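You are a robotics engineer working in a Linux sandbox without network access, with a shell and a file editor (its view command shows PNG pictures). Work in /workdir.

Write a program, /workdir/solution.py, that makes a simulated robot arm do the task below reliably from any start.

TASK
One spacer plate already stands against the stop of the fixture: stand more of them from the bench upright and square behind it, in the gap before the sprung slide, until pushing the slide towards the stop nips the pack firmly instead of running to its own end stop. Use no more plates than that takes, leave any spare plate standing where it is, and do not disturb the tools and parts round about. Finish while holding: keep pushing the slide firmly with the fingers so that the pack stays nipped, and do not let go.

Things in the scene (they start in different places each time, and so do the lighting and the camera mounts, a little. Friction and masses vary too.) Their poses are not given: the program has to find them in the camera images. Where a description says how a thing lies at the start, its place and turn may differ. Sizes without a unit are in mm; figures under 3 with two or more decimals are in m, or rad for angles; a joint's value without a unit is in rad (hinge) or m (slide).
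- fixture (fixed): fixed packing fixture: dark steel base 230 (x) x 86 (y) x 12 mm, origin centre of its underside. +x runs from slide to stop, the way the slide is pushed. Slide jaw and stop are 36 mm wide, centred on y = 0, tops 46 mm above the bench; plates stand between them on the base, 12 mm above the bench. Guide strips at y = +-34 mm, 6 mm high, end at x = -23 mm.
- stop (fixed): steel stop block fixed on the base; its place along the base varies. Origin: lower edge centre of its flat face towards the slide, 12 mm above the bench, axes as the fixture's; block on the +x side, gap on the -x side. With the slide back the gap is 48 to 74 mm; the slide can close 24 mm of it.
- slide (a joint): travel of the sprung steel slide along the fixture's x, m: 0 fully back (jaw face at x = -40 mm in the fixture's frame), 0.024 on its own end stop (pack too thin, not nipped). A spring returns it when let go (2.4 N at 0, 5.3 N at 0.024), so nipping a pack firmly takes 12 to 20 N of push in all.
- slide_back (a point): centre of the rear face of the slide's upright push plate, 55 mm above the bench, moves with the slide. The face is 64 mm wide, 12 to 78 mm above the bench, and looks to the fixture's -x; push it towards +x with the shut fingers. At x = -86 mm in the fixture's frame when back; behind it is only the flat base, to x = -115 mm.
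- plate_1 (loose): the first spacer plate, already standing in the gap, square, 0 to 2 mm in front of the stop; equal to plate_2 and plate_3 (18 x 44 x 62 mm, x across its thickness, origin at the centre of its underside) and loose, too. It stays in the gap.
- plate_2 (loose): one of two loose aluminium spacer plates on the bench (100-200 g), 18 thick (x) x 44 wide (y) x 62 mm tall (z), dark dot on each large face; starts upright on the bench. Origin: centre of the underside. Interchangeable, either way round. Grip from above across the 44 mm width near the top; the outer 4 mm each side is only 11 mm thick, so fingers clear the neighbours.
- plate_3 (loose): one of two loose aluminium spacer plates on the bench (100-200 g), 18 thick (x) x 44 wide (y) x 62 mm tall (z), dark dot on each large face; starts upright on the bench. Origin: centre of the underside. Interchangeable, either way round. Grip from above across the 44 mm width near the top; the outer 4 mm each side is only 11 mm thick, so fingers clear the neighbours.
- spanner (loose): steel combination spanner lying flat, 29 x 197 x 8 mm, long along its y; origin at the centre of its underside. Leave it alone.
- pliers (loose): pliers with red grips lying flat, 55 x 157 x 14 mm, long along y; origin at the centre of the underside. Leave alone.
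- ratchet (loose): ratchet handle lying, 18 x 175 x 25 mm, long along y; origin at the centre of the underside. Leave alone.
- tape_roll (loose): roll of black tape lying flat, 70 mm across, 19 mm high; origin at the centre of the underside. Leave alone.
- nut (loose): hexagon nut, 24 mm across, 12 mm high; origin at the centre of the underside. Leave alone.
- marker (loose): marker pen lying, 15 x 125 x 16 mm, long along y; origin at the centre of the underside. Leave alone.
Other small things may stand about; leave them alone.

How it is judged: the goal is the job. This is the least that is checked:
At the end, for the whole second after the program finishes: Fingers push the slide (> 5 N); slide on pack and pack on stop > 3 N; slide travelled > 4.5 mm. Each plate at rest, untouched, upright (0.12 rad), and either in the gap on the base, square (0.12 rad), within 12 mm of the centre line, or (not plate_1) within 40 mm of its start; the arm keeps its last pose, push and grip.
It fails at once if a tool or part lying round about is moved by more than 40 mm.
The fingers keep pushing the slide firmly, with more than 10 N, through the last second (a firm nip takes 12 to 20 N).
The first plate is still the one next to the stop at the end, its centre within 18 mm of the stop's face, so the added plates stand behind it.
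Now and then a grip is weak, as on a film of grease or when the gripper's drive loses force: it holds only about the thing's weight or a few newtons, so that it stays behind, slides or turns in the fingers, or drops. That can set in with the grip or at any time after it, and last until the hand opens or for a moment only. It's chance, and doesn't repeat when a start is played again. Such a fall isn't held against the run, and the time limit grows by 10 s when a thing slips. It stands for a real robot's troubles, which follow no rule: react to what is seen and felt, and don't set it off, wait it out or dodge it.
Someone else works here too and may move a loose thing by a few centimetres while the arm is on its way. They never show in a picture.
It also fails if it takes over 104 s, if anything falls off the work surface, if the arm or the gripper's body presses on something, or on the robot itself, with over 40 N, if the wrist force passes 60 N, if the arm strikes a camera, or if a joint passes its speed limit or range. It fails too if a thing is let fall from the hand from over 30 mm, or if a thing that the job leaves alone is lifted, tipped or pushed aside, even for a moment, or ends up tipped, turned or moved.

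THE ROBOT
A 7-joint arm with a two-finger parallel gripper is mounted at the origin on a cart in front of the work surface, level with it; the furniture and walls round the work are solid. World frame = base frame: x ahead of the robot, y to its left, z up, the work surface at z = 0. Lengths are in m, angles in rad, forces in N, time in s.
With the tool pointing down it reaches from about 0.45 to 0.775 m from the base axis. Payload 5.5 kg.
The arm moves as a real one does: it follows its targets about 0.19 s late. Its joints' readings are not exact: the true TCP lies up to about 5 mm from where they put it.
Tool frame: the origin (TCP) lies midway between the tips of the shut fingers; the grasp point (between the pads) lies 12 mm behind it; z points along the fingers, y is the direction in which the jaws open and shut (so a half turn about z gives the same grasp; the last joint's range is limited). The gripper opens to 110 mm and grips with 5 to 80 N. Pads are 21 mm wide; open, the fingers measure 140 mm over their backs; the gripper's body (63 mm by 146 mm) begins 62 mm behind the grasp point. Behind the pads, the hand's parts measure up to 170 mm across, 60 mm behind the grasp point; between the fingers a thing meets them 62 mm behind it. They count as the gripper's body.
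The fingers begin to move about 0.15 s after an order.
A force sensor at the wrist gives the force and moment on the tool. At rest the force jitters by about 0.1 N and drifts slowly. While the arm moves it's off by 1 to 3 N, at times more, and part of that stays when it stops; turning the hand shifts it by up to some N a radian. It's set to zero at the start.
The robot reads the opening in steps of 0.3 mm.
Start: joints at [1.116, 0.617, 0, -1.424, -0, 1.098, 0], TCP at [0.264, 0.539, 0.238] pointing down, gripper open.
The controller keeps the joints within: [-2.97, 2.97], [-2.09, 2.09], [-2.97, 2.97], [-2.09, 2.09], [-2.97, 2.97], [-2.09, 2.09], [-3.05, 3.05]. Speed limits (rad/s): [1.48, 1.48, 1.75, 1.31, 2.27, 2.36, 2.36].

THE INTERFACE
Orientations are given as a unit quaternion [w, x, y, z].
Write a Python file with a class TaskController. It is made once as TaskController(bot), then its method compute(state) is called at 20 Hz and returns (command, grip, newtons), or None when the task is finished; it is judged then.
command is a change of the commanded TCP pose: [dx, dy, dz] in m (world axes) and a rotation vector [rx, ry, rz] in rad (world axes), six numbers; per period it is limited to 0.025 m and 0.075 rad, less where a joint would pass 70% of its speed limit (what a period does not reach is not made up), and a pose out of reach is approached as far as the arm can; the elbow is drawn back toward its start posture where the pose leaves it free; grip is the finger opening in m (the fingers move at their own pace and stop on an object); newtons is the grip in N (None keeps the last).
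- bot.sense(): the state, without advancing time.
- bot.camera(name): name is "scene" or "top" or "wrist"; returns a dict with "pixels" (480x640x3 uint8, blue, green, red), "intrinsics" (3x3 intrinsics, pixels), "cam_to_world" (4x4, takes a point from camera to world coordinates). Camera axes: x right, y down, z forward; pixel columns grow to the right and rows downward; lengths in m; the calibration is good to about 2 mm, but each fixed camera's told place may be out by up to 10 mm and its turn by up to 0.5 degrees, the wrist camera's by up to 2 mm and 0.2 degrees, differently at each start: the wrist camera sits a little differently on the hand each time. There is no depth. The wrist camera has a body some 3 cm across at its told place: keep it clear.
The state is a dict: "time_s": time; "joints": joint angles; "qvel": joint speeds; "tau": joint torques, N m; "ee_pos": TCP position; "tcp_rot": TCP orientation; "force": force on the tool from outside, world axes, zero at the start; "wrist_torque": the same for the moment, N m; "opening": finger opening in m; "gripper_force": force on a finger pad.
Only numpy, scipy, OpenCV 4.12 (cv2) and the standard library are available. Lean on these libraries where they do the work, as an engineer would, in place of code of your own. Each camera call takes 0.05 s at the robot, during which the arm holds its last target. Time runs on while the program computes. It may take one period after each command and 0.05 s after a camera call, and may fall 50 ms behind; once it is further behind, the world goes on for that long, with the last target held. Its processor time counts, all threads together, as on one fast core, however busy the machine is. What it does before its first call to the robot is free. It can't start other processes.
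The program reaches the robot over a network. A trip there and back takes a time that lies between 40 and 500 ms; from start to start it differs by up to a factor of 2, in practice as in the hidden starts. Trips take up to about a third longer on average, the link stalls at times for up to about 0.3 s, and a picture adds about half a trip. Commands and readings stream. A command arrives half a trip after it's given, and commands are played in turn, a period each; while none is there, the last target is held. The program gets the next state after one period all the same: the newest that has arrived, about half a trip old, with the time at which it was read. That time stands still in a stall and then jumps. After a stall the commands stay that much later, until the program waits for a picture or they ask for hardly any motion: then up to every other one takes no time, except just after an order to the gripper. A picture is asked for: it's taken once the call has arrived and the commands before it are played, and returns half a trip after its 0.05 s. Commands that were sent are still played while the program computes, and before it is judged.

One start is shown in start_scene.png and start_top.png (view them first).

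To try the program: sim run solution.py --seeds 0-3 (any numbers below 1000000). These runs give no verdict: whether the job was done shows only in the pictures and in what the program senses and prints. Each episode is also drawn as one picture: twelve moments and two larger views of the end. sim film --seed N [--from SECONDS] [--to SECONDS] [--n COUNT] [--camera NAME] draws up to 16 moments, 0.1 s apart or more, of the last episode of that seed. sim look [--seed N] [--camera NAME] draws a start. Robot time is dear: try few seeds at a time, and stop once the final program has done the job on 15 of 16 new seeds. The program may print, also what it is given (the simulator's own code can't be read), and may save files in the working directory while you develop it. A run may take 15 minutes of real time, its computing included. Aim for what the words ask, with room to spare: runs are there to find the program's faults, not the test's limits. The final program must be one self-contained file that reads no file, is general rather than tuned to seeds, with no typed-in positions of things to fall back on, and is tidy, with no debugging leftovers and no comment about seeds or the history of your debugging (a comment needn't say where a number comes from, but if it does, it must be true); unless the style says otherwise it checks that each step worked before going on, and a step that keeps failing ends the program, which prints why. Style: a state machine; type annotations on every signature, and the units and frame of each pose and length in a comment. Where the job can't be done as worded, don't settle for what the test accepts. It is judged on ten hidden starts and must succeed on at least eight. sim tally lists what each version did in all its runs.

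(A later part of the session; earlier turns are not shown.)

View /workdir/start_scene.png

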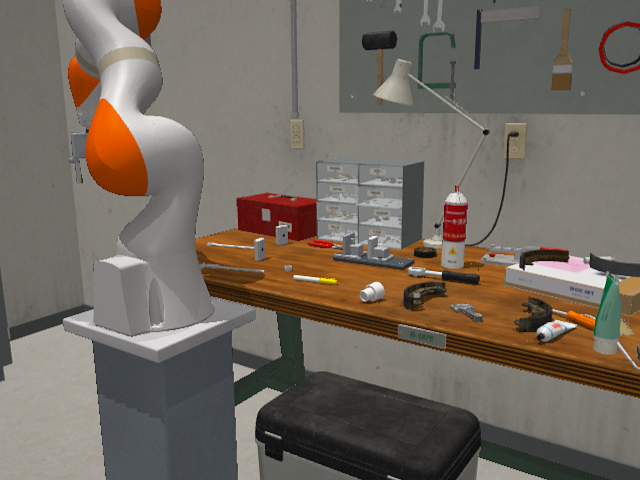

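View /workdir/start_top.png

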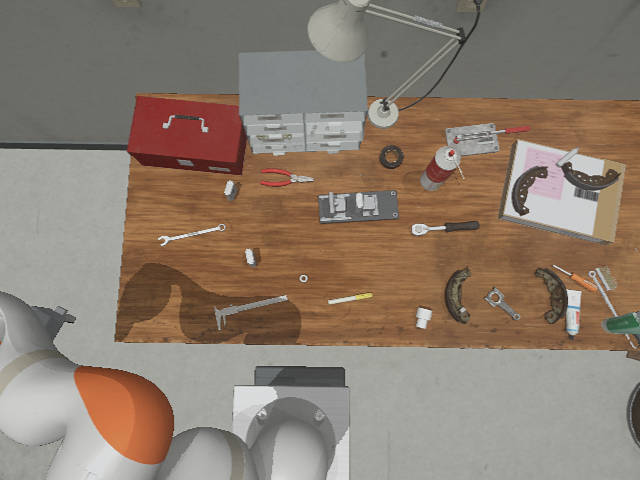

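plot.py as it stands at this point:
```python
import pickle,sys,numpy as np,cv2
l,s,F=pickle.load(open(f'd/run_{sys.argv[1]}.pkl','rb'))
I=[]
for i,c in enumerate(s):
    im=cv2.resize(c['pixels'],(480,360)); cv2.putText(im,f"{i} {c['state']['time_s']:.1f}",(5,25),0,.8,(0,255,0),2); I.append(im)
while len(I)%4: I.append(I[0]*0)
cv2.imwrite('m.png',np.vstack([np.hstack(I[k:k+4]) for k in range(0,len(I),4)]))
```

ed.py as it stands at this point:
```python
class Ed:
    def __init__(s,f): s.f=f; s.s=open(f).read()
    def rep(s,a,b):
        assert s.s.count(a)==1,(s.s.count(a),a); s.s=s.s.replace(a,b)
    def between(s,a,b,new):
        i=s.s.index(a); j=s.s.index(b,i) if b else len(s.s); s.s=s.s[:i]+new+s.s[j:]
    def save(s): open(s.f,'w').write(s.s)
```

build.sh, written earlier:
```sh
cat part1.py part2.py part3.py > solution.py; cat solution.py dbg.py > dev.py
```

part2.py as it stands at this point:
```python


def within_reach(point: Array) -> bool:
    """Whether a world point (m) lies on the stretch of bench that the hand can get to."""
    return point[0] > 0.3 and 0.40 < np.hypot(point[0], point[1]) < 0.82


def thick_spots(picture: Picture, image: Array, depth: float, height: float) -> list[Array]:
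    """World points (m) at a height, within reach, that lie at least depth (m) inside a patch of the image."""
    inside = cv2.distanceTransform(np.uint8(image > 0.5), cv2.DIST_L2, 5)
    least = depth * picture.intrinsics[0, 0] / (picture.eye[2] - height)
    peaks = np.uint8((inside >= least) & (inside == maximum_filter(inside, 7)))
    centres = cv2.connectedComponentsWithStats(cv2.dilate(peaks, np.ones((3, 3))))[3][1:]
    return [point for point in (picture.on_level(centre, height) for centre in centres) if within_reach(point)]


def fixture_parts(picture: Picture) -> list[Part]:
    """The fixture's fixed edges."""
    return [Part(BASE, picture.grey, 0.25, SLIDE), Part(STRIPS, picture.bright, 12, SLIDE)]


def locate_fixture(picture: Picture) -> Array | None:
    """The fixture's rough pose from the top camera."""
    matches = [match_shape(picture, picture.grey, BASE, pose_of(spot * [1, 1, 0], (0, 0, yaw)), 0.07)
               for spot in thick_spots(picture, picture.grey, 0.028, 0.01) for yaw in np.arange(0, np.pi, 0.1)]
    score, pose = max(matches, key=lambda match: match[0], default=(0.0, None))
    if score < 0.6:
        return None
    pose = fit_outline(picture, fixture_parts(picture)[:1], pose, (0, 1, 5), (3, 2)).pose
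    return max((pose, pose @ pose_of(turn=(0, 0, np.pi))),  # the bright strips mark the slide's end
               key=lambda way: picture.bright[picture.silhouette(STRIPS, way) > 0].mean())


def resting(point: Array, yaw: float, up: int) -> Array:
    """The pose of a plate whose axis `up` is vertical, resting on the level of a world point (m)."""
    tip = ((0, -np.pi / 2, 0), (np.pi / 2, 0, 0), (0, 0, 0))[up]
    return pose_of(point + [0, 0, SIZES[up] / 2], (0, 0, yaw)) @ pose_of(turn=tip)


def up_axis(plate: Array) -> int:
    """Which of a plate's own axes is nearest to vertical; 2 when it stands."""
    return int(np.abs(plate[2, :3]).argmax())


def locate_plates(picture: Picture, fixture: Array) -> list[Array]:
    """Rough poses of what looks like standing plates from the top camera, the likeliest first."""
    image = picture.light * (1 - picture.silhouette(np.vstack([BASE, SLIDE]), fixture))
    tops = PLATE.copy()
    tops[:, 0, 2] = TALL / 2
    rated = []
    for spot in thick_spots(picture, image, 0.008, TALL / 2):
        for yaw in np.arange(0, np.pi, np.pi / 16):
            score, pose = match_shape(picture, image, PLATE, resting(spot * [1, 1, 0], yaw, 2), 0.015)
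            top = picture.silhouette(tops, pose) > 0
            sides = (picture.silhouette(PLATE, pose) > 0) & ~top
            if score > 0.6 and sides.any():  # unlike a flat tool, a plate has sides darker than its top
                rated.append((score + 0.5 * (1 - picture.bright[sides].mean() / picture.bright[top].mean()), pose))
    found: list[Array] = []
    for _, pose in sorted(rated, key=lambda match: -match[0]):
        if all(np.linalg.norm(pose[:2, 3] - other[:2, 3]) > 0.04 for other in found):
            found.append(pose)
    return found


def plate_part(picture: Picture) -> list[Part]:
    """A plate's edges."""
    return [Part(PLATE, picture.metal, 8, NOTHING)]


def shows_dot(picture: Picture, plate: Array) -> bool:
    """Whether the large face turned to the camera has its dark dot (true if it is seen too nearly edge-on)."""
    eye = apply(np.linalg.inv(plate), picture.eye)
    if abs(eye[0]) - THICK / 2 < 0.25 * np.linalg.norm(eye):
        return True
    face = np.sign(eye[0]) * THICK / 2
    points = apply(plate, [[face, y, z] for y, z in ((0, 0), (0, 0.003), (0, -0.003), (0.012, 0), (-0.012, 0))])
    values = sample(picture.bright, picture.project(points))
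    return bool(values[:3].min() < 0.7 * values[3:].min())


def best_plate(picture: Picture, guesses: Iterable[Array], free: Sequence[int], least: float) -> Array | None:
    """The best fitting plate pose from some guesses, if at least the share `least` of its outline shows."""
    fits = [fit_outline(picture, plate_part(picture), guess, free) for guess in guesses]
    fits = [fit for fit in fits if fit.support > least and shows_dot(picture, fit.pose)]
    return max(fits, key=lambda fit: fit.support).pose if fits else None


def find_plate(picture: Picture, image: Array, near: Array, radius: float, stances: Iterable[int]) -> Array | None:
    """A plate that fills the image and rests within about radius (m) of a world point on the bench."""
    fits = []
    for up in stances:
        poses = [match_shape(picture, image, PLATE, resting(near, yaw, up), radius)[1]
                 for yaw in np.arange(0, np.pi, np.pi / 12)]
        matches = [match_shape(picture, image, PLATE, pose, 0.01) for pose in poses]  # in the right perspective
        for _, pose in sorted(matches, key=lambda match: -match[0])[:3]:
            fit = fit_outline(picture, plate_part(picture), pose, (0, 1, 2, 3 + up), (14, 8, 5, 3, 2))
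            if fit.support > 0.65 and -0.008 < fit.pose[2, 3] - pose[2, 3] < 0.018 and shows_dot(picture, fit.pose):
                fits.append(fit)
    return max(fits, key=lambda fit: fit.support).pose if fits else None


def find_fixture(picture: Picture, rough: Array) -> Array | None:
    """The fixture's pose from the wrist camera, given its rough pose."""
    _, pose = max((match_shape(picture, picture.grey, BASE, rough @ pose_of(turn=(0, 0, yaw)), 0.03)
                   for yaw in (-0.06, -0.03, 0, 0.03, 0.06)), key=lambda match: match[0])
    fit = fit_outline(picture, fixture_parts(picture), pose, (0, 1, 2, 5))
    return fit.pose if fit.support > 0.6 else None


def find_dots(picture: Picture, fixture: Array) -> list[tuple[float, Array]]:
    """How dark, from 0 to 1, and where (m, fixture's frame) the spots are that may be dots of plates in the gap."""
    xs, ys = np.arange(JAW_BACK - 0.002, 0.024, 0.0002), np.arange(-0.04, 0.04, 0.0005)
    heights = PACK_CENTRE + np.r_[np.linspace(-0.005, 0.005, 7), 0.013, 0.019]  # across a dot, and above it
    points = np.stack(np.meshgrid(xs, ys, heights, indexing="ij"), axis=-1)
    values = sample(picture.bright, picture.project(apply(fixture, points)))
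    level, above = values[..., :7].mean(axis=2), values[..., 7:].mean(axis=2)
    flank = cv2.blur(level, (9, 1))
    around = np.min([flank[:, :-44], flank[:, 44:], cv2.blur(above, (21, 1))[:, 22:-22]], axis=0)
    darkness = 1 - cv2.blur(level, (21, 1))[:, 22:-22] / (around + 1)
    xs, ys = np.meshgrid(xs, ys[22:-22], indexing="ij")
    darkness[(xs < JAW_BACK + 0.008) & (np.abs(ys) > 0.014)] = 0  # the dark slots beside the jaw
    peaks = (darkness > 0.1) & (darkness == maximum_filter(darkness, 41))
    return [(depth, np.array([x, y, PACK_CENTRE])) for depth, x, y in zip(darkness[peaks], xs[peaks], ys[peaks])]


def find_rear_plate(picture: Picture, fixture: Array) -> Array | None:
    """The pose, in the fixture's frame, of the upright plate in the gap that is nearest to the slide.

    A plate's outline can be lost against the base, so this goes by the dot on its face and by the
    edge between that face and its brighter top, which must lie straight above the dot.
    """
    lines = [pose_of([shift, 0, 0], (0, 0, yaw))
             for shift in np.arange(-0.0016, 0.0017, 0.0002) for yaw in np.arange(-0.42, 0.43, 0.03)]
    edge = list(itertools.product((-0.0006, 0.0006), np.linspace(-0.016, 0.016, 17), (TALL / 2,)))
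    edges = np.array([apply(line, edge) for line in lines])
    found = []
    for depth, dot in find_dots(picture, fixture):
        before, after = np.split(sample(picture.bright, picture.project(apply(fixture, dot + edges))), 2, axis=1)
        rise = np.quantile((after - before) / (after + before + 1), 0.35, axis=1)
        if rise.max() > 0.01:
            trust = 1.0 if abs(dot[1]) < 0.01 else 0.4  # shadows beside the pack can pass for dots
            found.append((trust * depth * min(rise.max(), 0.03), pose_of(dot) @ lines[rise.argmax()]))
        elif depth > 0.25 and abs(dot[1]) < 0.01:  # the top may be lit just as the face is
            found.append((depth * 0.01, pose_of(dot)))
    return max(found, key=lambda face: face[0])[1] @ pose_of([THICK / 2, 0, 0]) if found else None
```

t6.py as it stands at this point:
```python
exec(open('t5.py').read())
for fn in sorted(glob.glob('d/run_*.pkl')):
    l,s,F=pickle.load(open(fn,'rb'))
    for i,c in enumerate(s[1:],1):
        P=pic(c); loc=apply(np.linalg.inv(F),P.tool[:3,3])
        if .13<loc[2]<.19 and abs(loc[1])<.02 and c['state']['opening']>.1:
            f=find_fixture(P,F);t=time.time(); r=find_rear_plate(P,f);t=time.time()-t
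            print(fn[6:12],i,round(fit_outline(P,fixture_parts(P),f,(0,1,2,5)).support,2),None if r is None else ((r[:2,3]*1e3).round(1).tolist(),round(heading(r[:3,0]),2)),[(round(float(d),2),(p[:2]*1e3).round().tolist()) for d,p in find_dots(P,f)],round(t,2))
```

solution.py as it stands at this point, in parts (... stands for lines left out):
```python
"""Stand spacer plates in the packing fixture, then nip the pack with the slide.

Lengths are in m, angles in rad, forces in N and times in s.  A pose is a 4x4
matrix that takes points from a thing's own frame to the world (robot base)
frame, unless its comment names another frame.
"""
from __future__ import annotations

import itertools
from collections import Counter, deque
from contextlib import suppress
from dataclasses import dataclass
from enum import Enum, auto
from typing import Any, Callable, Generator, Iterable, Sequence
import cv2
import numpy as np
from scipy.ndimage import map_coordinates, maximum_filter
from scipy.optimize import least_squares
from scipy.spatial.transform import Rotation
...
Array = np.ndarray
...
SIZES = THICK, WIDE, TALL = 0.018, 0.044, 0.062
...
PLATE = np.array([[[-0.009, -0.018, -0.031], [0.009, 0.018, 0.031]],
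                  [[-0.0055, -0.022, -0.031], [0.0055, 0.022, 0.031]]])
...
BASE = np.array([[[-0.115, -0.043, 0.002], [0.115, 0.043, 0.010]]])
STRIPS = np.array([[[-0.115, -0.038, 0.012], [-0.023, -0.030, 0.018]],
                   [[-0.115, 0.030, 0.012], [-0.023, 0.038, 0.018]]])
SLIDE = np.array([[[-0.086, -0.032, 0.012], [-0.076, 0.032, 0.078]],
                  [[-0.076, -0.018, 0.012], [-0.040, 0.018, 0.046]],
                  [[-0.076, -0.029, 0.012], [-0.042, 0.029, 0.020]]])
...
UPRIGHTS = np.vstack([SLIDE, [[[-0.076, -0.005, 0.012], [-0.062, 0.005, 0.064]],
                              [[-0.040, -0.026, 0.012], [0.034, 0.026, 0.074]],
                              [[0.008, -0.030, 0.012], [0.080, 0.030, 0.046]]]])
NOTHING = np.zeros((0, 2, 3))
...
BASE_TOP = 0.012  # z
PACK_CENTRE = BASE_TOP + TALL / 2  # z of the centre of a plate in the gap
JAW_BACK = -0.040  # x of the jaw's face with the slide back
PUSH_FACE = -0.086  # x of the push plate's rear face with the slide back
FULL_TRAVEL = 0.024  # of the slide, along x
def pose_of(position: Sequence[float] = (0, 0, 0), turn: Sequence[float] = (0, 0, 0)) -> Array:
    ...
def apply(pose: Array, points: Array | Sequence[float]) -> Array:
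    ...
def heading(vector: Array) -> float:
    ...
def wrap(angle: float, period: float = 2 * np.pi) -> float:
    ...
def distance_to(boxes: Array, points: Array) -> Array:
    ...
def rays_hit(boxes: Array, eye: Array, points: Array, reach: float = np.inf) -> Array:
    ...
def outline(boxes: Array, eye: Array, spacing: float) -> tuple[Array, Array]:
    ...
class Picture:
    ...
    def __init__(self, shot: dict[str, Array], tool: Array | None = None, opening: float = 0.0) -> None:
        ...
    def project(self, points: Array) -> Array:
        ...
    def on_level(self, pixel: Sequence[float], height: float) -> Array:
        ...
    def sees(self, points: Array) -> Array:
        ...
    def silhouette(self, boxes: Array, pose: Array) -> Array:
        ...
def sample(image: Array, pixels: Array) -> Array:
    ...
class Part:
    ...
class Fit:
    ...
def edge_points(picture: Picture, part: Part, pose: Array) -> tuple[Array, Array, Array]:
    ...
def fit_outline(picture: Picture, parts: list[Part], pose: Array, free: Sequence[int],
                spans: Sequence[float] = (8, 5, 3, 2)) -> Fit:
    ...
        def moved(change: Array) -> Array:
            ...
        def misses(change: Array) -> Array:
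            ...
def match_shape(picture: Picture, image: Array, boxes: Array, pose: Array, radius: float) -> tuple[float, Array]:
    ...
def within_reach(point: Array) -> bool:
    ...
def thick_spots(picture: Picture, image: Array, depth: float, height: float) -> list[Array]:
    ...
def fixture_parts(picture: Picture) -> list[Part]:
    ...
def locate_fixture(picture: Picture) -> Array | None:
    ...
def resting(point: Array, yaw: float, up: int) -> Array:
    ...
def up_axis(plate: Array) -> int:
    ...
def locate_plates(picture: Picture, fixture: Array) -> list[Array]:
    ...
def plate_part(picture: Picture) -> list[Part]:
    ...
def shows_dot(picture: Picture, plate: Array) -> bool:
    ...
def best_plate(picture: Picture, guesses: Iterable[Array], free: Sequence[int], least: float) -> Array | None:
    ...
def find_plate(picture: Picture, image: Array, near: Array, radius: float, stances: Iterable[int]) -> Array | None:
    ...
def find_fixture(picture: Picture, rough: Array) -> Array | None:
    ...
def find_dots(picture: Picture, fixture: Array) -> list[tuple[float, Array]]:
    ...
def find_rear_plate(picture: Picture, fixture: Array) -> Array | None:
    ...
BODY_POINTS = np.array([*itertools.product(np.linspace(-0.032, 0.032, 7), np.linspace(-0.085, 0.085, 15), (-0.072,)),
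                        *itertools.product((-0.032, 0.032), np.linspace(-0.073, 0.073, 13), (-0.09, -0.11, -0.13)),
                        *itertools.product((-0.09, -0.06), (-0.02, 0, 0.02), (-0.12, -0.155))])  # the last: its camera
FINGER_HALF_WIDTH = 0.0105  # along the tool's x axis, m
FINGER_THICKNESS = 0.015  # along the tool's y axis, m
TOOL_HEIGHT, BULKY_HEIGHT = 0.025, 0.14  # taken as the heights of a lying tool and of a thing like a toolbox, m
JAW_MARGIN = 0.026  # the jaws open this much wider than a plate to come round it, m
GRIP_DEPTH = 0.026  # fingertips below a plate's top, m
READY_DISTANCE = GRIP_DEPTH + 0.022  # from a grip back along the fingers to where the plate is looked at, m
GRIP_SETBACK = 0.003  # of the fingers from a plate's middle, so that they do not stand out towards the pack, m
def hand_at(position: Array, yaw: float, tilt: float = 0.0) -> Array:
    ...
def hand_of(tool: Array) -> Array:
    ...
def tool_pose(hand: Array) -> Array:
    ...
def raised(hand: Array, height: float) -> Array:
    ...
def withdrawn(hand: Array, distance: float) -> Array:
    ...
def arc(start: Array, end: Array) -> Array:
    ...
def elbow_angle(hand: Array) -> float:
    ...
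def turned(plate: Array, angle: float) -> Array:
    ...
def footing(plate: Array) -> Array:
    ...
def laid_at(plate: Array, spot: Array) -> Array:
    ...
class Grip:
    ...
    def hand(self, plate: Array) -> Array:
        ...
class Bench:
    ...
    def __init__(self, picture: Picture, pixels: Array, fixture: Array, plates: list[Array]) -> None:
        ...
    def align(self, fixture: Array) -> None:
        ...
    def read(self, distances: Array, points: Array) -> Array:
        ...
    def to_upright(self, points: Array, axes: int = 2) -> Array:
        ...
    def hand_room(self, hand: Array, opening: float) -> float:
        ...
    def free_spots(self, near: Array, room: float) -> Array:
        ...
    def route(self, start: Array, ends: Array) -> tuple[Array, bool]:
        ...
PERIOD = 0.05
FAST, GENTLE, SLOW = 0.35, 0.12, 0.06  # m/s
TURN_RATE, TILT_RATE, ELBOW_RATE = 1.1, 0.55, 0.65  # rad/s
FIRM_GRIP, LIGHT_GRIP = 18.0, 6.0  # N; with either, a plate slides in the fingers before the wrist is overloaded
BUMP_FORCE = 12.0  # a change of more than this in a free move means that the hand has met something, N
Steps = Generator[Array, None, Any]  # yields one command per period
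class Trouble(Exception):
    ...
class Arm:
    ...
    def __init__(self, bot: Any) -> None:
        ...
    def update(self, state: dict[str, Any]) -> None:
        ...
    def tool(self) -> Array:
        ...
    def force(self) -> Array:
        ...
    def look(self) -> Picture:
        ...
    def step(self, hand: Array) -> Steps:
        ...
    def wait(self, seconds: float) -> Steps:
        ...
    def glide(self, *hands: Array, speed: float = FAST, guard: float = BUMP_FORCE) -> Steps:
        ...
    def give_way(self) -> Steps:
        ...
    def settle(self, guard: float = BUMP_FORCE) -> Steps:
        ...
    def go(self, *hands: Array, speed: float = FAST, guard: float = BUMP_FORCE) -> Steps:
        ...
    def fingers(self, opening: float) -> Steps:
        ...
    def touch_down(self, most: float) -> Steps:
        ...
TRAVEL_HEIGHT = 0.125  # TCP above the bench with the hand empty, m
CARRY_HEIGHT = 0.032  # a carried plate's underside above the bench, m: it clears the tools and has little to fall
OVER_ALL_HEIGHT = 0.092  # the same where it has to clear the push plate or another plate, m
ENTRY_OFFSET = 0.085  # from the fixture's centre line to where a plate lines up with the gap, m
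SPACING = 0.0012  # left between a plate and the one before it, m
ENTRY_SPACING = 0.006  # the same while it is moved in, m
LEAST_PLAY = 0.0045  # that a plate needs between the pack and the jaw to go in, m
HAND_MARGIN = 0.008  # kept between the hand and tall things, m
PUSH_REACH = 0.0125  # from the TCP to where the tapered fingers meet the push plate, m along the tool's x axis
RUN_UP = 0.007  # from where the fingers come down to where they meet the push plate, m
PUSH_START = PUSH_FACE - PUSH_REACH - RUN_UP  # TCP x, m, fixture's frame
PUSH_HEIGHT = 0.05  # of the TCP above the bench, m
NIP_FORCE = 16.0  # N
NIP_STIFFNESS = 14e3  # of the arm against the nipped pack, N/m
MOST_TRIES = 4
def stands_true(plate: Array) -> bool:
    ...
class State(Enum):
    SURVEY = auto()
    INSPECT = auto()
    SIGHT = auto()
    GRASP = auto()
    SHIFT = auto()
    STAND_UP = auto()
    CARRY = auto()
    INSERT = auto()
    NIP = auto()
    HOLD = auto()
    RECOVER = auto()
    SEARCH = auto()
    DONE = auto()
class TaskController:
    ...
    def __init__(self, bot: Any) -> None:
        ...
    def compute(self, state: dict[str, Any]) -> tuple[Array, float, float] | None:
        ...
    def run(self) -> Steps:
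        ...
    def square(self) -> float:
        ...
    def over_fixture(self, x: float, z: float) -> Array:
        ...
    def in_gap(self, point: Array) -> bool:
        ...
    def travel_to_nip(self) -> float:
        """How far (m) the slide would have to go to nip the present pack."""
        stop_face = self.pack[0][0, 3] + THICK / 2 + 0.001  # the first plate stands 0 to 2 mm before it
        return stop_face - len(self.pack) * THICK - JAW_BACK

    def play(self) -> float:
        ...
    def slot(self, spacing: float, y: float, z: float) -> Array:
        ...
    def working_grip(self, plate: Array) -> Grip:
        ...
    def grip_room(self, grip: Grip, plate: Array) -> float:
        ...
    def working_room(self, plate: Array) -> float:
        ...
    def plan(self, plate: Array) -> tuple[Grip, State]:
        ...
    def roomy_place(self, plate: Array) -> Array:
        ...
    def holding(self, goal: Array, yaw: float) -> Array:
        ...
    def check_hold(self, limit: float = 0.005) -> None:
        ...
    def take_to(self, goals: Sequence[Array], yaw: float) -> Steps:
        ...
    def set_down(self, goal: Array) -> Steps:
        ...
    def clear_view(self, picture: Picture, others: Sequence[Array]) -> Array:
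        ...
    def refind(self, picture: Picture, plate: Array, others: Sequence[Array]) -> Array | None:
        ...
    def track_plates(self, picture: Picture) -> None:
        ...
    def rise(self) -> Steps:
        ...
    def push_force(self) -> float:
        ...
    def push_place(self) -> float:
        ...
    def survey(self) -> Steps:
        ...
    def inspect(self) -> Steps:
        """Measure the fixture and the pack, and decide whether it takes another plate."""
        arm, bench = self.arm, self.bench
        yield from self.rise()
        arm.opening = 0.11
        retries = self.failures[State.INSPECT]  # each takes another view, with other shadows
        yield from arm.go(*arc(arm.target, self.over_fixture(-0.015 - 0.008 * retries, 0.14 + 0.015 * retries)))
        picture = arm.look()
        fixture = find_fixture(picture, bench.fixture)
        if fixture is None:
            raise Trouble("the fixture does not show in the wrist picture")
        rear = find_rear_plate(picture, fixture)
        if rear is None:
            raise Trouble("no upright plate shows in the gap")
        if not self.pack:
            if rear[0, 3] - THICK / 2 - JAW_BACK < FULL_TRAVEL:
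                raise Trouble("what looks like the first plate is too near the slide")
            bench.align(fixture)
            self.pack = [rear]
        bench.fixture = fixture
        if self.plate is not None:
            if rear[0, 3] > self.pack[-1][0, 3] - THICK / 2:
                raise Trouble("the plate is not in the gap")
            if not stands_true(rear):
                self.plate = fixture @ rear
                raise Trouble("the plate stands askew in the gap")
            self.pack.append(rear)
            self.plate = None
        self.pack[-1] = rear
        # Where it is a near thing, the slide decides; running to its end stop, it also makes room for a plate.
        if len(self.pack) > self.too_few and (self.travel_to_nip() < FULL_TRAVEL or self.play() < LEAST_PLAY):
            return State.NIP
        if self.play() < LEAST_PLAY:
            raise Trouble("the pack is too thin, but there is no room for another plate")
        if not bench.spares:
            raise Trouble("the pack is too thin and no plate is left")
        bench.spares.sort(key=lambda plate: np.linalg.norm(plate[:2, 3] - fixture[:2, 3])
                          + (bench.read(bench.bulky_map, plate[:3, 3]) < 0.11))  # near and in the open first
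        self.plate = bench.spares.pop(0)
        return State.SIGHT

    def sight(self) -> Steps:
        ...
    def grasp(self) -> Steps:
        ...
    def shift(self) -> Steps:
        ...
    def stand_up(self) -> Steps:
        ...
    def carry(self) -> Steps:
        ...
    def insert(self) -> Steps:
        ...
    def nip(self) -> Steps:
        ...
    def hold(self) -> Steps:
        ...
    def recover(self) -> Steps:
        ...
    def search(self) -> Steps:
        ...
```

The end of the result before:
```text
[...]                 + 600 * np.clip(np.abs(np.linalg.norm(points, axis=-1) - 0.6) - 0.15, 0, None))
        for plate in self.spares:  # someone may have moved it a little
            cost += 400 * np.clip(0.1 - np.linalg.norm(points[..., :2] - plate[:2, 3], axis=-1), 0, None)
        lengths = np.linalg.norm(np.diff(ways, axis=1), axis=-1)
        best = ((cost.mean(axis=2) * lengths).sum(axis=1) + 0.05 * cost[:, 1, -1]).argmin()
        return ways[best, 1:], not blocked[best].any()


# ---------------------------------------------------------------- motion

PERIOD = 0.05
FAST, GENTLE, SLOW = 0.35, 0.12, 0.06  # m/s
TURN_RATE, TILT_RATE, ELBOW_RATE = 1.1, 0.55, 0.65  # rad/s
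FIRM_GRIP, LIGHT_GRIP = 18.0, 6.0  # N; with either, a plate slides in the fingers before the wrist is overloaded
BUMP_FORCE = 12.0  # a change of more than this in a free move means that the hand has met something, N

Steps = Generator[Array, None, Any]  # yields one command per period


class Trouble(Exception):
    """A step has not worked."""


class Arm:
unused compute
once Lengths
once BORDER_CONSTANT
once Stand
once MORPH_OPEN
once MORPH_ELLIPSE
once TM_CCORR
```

```bash
cd /workdir; sed -i 's/^Lengths are in m, angles in rad, forces in N and times in s.  A pose is a 4x4$/Lengths are in m, angles in rad, forces in N and times in s.  A pose is a 4x4/' solution.py; md5sum solution.py; sim run solution.py --seeds 100-115 > o2.txt; grep -v -e printed: o2.txt | sed 's/peaks (forces.*limit)://'
```

```text
03a1919caacdaaee1f58d1ca08b070a1  solution.py
seed 100: ran (30.14 s, 0.65 s of it while the program computed)
   {'wrist_N': 17.86, 'joint_speed': 0.41}
    2 plates nipped with 15.8 N after 16.9 mm of travel.
seed 101: ran (53.12 s, 0.88 s of it while the program computed)
   {'wrist_N': 19.66, 'joint_speed': 0.44}
    3 plates nipped with 15.8 N after 19.1 mm of travel.
seed 102: ran (43.96 s, 1.03 s of it while the program computed)
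   {'wrist_N': 15.63, 'joint_speed': 0.48}; upsets: ['plate_2 was moved 26 mm at 1.5 s']
    3 plates nipped with 15.6 N after 11.9 mm of travel.
seed 103: stopped at 104.01 s: out of time (104.01 s, 1.86 s of it while the program computed)
   {'wrist_N': 18.08, 'joint_speed': 0.47}; upsets: ['plate_2 was moved 18 mm at 2.7 s']
    56.0 s, HOLD: the push does not settle
    74.9 s, HOLD: the push does not settle
    93.8 s, HOLD: the push does not settle
seed 104: ran (36.11 s, 1.07 s of it while the program computed)
   {'wrist_N': 16.96, 'joint_speed': 0.38}
    2 plates nipped with 15.5 N after 21.9 mm of travel.
seed 105: ran (33.87 s, 0.8 s of it while the program computed)
   {'wrist_N': 18.21, 'joint_speed': 0.39}; upsets: ['plate_2 was moved 29 mm at 2.4 s']
    2 plates nipped with 15.9 N after 22.7 mm of travel.
seed 106: ran (47.98 s, 0.86 s of it while the program computed)
   {'wrist_N': 17.0, 'joint_speed': 0.49}
    3 plates nipped with 16.3 N after 19.4 mm of travel.
seed 107: ran (61.54 s, 1.18 s of it while the program computed)
   {'wrist_N': 19.33, 'joint_speed': 0.42}
    11.0 s, CARRY: the plate slipped out of the fingers
    3 plates nipped with 15.6 N after 17.4 mm of travel.
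seed 108: ran (68.33 s, 1.32 s of it while the program computed)
   {'wrist_N': 16.65, 'joint_speed': 0.5}; upsets: ['plate_2 was moved 27 mm at 2.6 s']
    29.4 s, HOLD: the slide has run to its end stop
    42.6 s, GRASP: the fingers have not closed firmly and squarely on the plate
    3 plates nipped with 15.9 N after 8.1 mm of travel.
seed 109: ran (45.29 s, 0.96 s of it while the program computed)
   {'wrist_N': 16.05, 'joint_speed': 0.46}
    3 plates nipped with 16.0 N after 9.8 mm of travel.
seed 110: ran (67.37 s, 1.24 s of it while the program computed)
   {'wrist_N': 19.14, 'joint_speed': 0.61}
    3 plates nipped with 16.0 N after 14.5 mm of travel.
seed 111: ran (47.78 s, 0.88 s of it while the program computed)
   {'wrist_N': 17.32, 'joint_speed': 0.61}
    3 plates nipped with 15.5 N after 14.2 mm of travel.
seed 112: ran (32.19 s, 0.62 s of it while the program computed)
   {'wrist_N': 16.2, 'joint_speed': 0.4}
    2 plates nipped with 15.7 N after 14.2 mm of travel.
seed 113: ran (65.28 s, 0.87 s of it while the program computed)
   {'wrist_N': 19.13, 'joint_speed': 0.42}
    31.9 s, HOLD: the slide has run to its end stop
    3 plates nipped with 15.7 N after 6.3 mm of travel.
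seed 114: ran (67.96 s, 1.27 s of it while the program computed)
   {'wrist_N': 17.46, 'joint_speed': 0.7}
    3 plates nipped with 17.3 N after 13.0 mm of travel.
seed 115: ran (30.22 s, 0.9 s of it while the program computed)
   {'wrist_N': 17.15, 'joint_speed': 0.48}
    2 plates nipped with 15.7 N after 12.2 mm of travel.
seed 100 drawn, picture: /workdir/pics/film_73_100.png
seed 101 drawn, picture: /workdir/pics/film_73_101.png
seed 102 drawn, picture: /workdir/pics/film_73_102.png
seed 103 drawn, picture: /workdir/pics/film_73_103.png
seed 104 drawn, picture: /workdir/pics/film_73_104.png
seed 105 drawn, picture: /workdir/pics/film_73_105.png
seed 106 drawn, picture: /workdir/pics/film_73_106.png
seed 107 drawn, picture: /workdir/pics/film_73_107.png
seed 108 drawn, picture: /workdir/pics/film_73_108.png
seed 109 drawn, picture: /workdir/pics/film_73_109.png
seed 110 drawn, picture: /workdir/pics/film_73_110.png
seed 111 drawn, picture: /workdir/pics/film_73_111.png
seed 112 drawn, picture: /workdir/pics/film_73_112.png
seed 113 drawn, picture: /workdir/pics/film_73_113.png
seed 114 drawn, picture: /workdir/pics/film_73_114.png
seed 115 drawn, picture: /workdir/pics/film_73_115.png
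16 run
```

```bash
cd /workdir; sim run dev.py --seeds 103 | grep -e seed -e NIP -e HOLD -e saved -e nipped; python3 - <<'E'
import cv2,numpy as np
I=[]
for s in range(100,116):
    im=cv2.imread(f'pics/film_73_{s}.png')[675:,600:][90:340,100:450].copy(); im=cv2.resize(im,None,fx=1.4,fy=1.4,interpolation=cv2.INTER_CUBIC); cv2.putText(im,str(s),(5,25),0,.8,(0,255,0),2); I.append(im)
cv2.imwrite('m.png',np.vstack([np.hstack(I[k:k+4]) for k in range(0,16,4)]))
E
```

View /workdir/m.png

```text
seed 103: stopped at 114.01 s: out of time (114.01 s, 1.97 s of it while the program computed)
    50.3 inspect->NIP fix [ 0.6496 -0.2143  0.0009] -1.349 pack [([12.2, -0.5], -0.0), ([-0.2, 1.5], -0.0), ([-20.6, 1.0], -0.0)] trav 8.2
    54.8 nip->HOLD 
    65.0 s, HOLD: the push does not settle
    69.4 inspect->NIP fix [ 0.6494 -0.2142  0.0009] -1.349 pack [([12.2, -0.5], -0.0), ([-0.2, 1.5], -0.0), ([-16.0, 1.0], -0.0)] trav 8.2
    74.0 nip->HOLD 
    84.2 s, HOLD: the push does not settle
    88.3 inspect->NIP fix [ 0.6495 -0.2144  0.0007] -1.350 pack [([12.2, -0.5], -0.0), ([-0.2, 1.5], -0.0), ([-16.0, 1.0], -0.0)] trav 8.2
    92.8 nip->HOLD 
    103.0 s, HOLD: the push does not settle
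    107.1 inspect->NIP fix [ 0.6494 -0.2143  0.0008] -1.349 pack [([12.2, -0.5], -0.0), ([-0.2, 1.5], -0.0), ([-16.0, 1.0], -0.0)] trav 8.2
    111.7 nip->HOLD 
seed 103 drawn, picture: /workdir/pics/film_74_103.png
```

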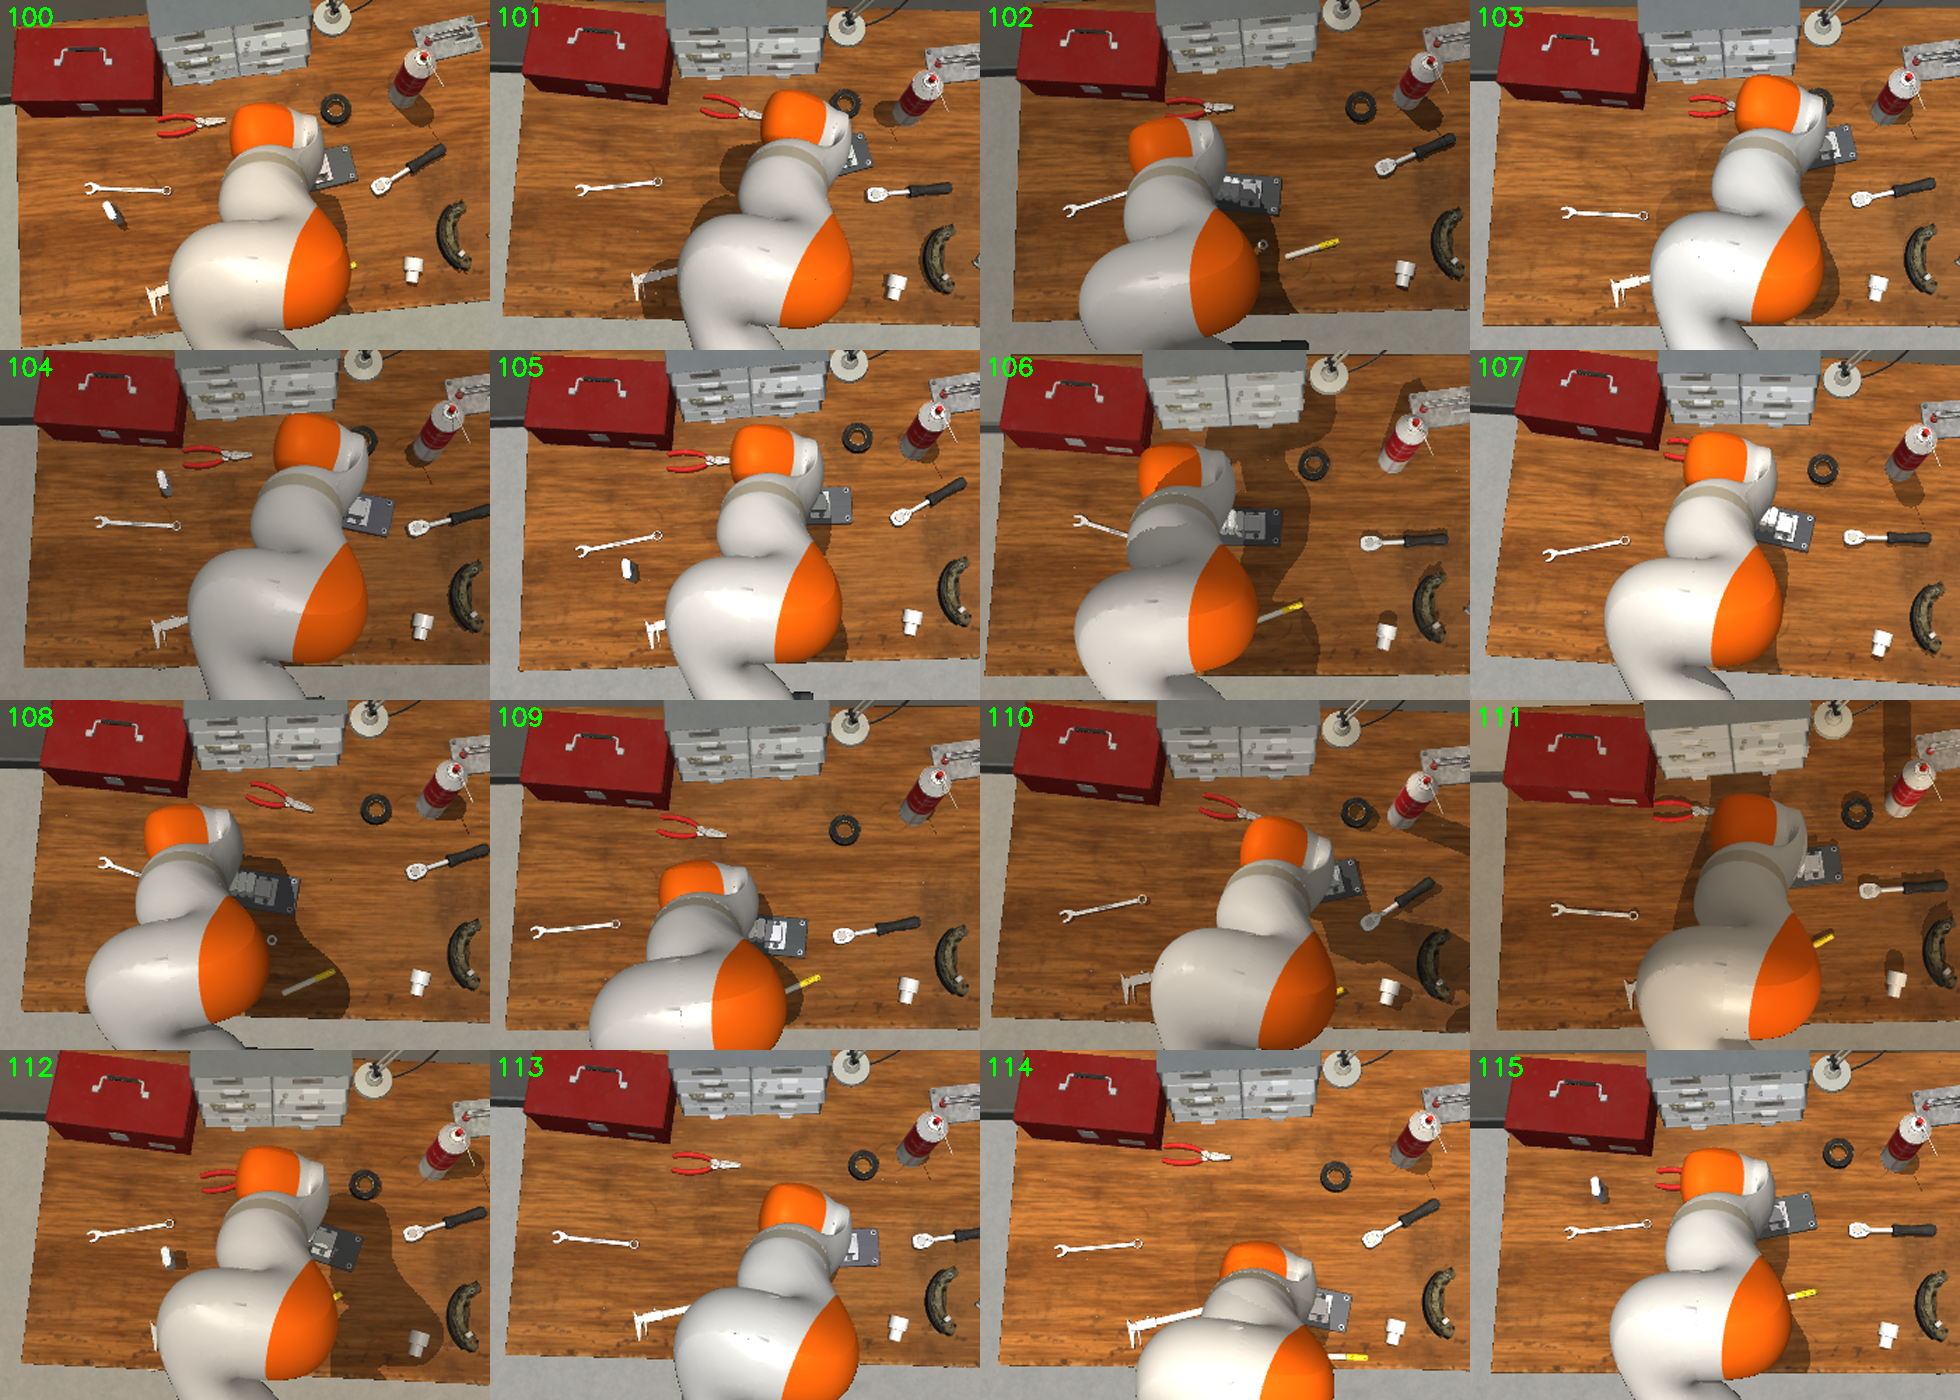

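```bash
cd /workdir; cat dev.py > devs.py; cat >> devs.py <<'E'
_T3=TaskController
class TaskController(_T3):
    def nip(s):
        yield from s.arm.wait(0.05); return State.DONE
E
sim run devs.py --seeds 103 > o3.txt; cat o3.txt; h=$(grep saved o3.txt | awk '{print $2}'); python3 plot.py $h; sed "s/run_\*/run_$h/" t6.py > t6b.py; python3 t6b.py
```

View /workdir/m.png

```text
seed 103: ran (42.95 s, 1.46 s of it while the program computed)
  peaks (forces smoothed over 0.04 s; joint_speed as a share of its limit): {'wrist_N': 11.61, 'joint_speed': 0.47}; upsets: ['plate_2 was moved 18 mm at 2.7 s']
  printed:
    0.0 survey->INSPECT 
    4.7 inspect->SIGHT fix [ 0.6515 -0.2213  0.0002] -1.349 pack [([12.4, -0.5], -0.0)] trav 44.4
    8.3 sight->GRASP [0.4556 0.2929 0.0287] up 2 3.09 z[0. 0. 1.] 1 0.00
    10.7 grasp->CARRY 
    17.8 carry->INSERT 
    23.0 insert->INSPECT 
    24.2 inspect->SIGHT fix [ 0.6495 -0.2143  0.0008] -1.349 pack [([12.4, -0.5], -0.0), ([-0.2, 1.5], -0.0)] trav 26.4
    27.1 sight->GRASP [0.7069 0.0955 0.0299] up 2 2.79 z[0. 0. 1.] 1 0.00
    29.6 grasp->CARRY 
    35.3 carry->INSERT 
    40.0 insert->INSPECT 
    41.3 inspect->NIP fix [ 0.6495 -0.2141  0.0009] -1.349 pack [([12.4, -0.5], -0.0), ([-0.2, 1.5], -0.0), ([-20.4, 1.5], -0.0)] trav 8.4
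    41.5 nip->DONE 
    saved 1ad363
seed 103 drawn, picture: /workdir/pics/film_75_103.png
1 run
1ad363 1 0.87 ([20.0, -0.5], -0.0) [(0.1, [-4.0, 23.0]), (0.4, [11.0, -0.0])] 0.08
1ad363 5 0.87 ([-0.2, 1.5], -0.0) [(0.24, [-9.0, 2.0])] 0.06
1ad363 9 0.81 ([-20.4, 1.5], -0.0) [(0.24, [-29.0, 2.0])] 0.06
```

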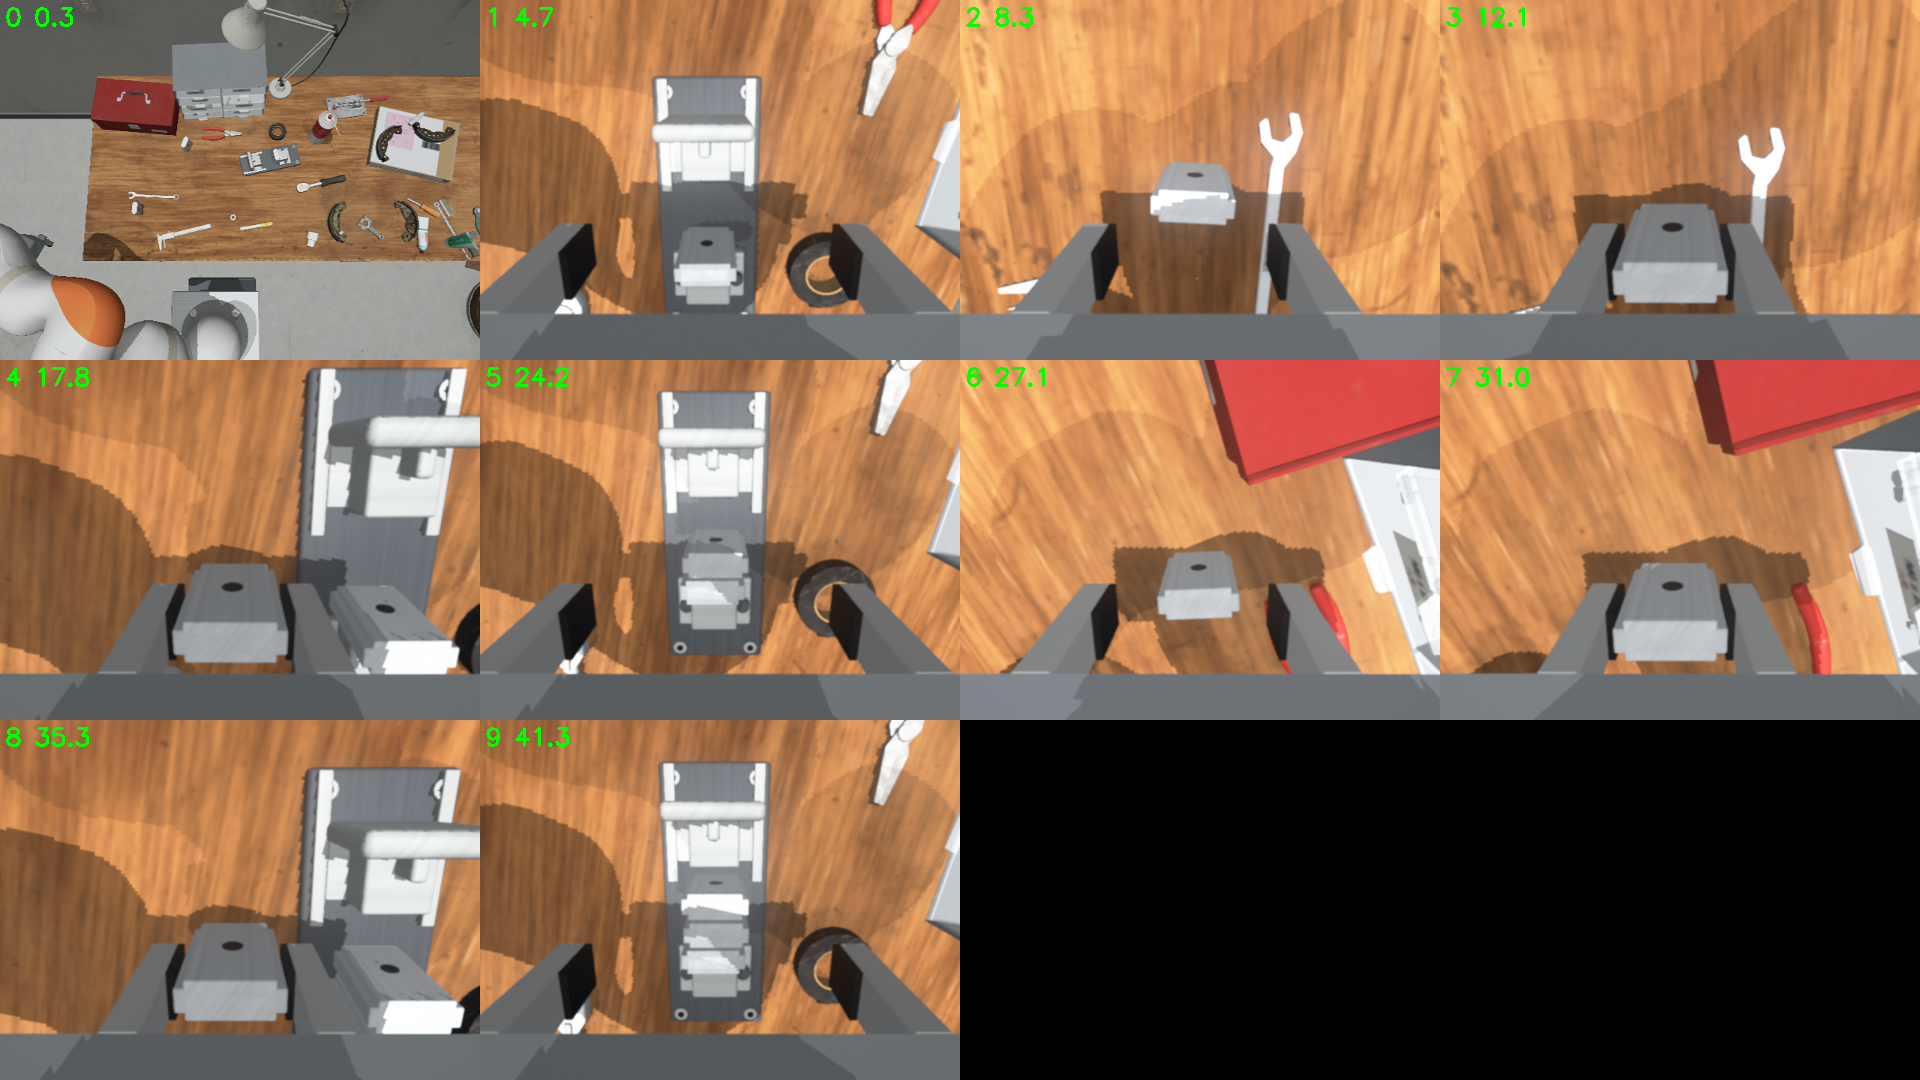

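```bash
cd /workdir; python3 - <<'E'
from ed import Ed
e=Ed('part2.py')
e.rep('''    fit = fit_outline(picture, fixture_parts(picture), pose, (0, 1, 2, 5))
''','''    # Its long edges fit anywhere along it, so several places along it are tried for the ends.
    fit = max((fit_outline(picture, fixture_parts(picture), pose @ pose_of([shift, 0, 0]), (0, 1, 2, 5))
               for shift in (0, -0.007, 0.007, -0.014, 0.014)), key=lambda fit: fit.support)
''')
e.save()
e=Ed('part3.py')
e.between("        yield from arm.go(*arc(arm.target, self.over_fixture(-0.015","        rear = find_rear_plate(picture, fixture)",'''        fixture = bench.fixture
        for _ in range(3):  # until the view is centred, with both ends of the base in it
            view = apply(fixture, [-0.015 - 0.008 * retries, 0, 0.14 + 0.015 * retries])
            yield from arm.go(*arc(arm.target, hand_at(view, heading(fixture[:3, 0]))))
            picture = arm.look()
            before, fixture = fixture, find_fixture(picture, fixture)
            if fixture is None:
                raise Trouble("the fixture does not show in the wrist picture")
            if np.linalg.norm(fixture[:2, 3] - before[:2, 3]) < 0.005:
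                break
''')
e.rep('''        stop_face = self.pack[0][0, 3] + THICK / 2 + 0.001  # the first plate stands 0 to 2 mm before it
''','''        first = max(plate[0, 3] + index * THICK for index, plate in enumerate(self.pack))  # the first plate's centre
        stop_face = first + THICK / 2 + 0.001  # it stands 0 to 2 mm before the stop
''')
e.save()
E
sh build.sh; awk 'length>120{print FILENAME":"FNR": "length}' part?.py; cat > t11.py <<'E'
exec(open('t5.py').read())
rng=np.random.default_rng(0); E=[]
for fn in sorted(glob.glob('d/run_*.pkl')):
    l,s,F=pickle.load(open(fn,'rb')); P=pic(s[1]); r=locate_fixture(Picture(s[0])); e=[]
    for k in range(4):
        g=r if k==0 else F@pose_of([*rng.uniform(-.02,.02,2),0],(0,0,rng.uniform(-.03,.03)))
        f=find_fixture(P,g); e.append(np.abs((np.linalg.inv(F)@f)[:3,3]).max()*1e3)
    print(fn[6:12],'top err',round(np.linalg.norm(r[:2,3]-F[:2,3])*1e3),np.round(e,1),end=' | ')
E
python3 t11.py
```

```text
13eb59 top err 3 [0.1 0.1 0.2 0.1] | 171bf0 top err 12 [0.8 0.8 0.8 0.8] | 1ad363 top err 26 [0.8 0.8 0.8 0.8] | 2abd29 top err 1 [2.  0.2 0.2 0.2] | 2c7b79 top err 6 [0.1 0.1 0.1 0.1] | 30fedc top err 7 [0.1 0.1 0.1 0.1] | 47ffcb top err 20 [0.6 0.6 0.6 0.6] | 4fd04a top err 2 [0.2 0.2 0.2 0.2] | 76fba0 top err 9 [0.4 0.4 0.4 0.4] | 83c978 top err 9 [0.1 0.1 0.1 0.1] | 8b30fe top err 17 [0.6 0.6 0.6 0.6] | 8f07d4 top err 4 [0.1 0.1 0.1 0.1] | 9cc805 top err 8 [0.5 0.4 0.5 0.4] | 9f8eca top err 17 [0.6 0.6 0.7 0.7] | a1ac95 top err 17 [0.4 0.4 0.4 0.4] | a4605f top err 10 [0.1 0.1 0.1 0.1] | a48d4a top err 13 [0.2 0.2 0.2 0.2] | b777cd top err 5 [0.1 0.1 0.1 0.1] | ccb8fa top err 12 [1.8 0.2 0.2 0.2] | d7bad5 top err 8 [0.1 0.1 0.1 0.1] | dccbc5 top err 3 [0.2 0.2 0.2 0.2] | e346ee top err 2 [0.4 0.4 0.4 0.4] | e7589a top err 19 [0.6 0.6 0.6 0.6] | ffbf1d top err 13 [0.9 0.9 0.9 0.9] |
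```

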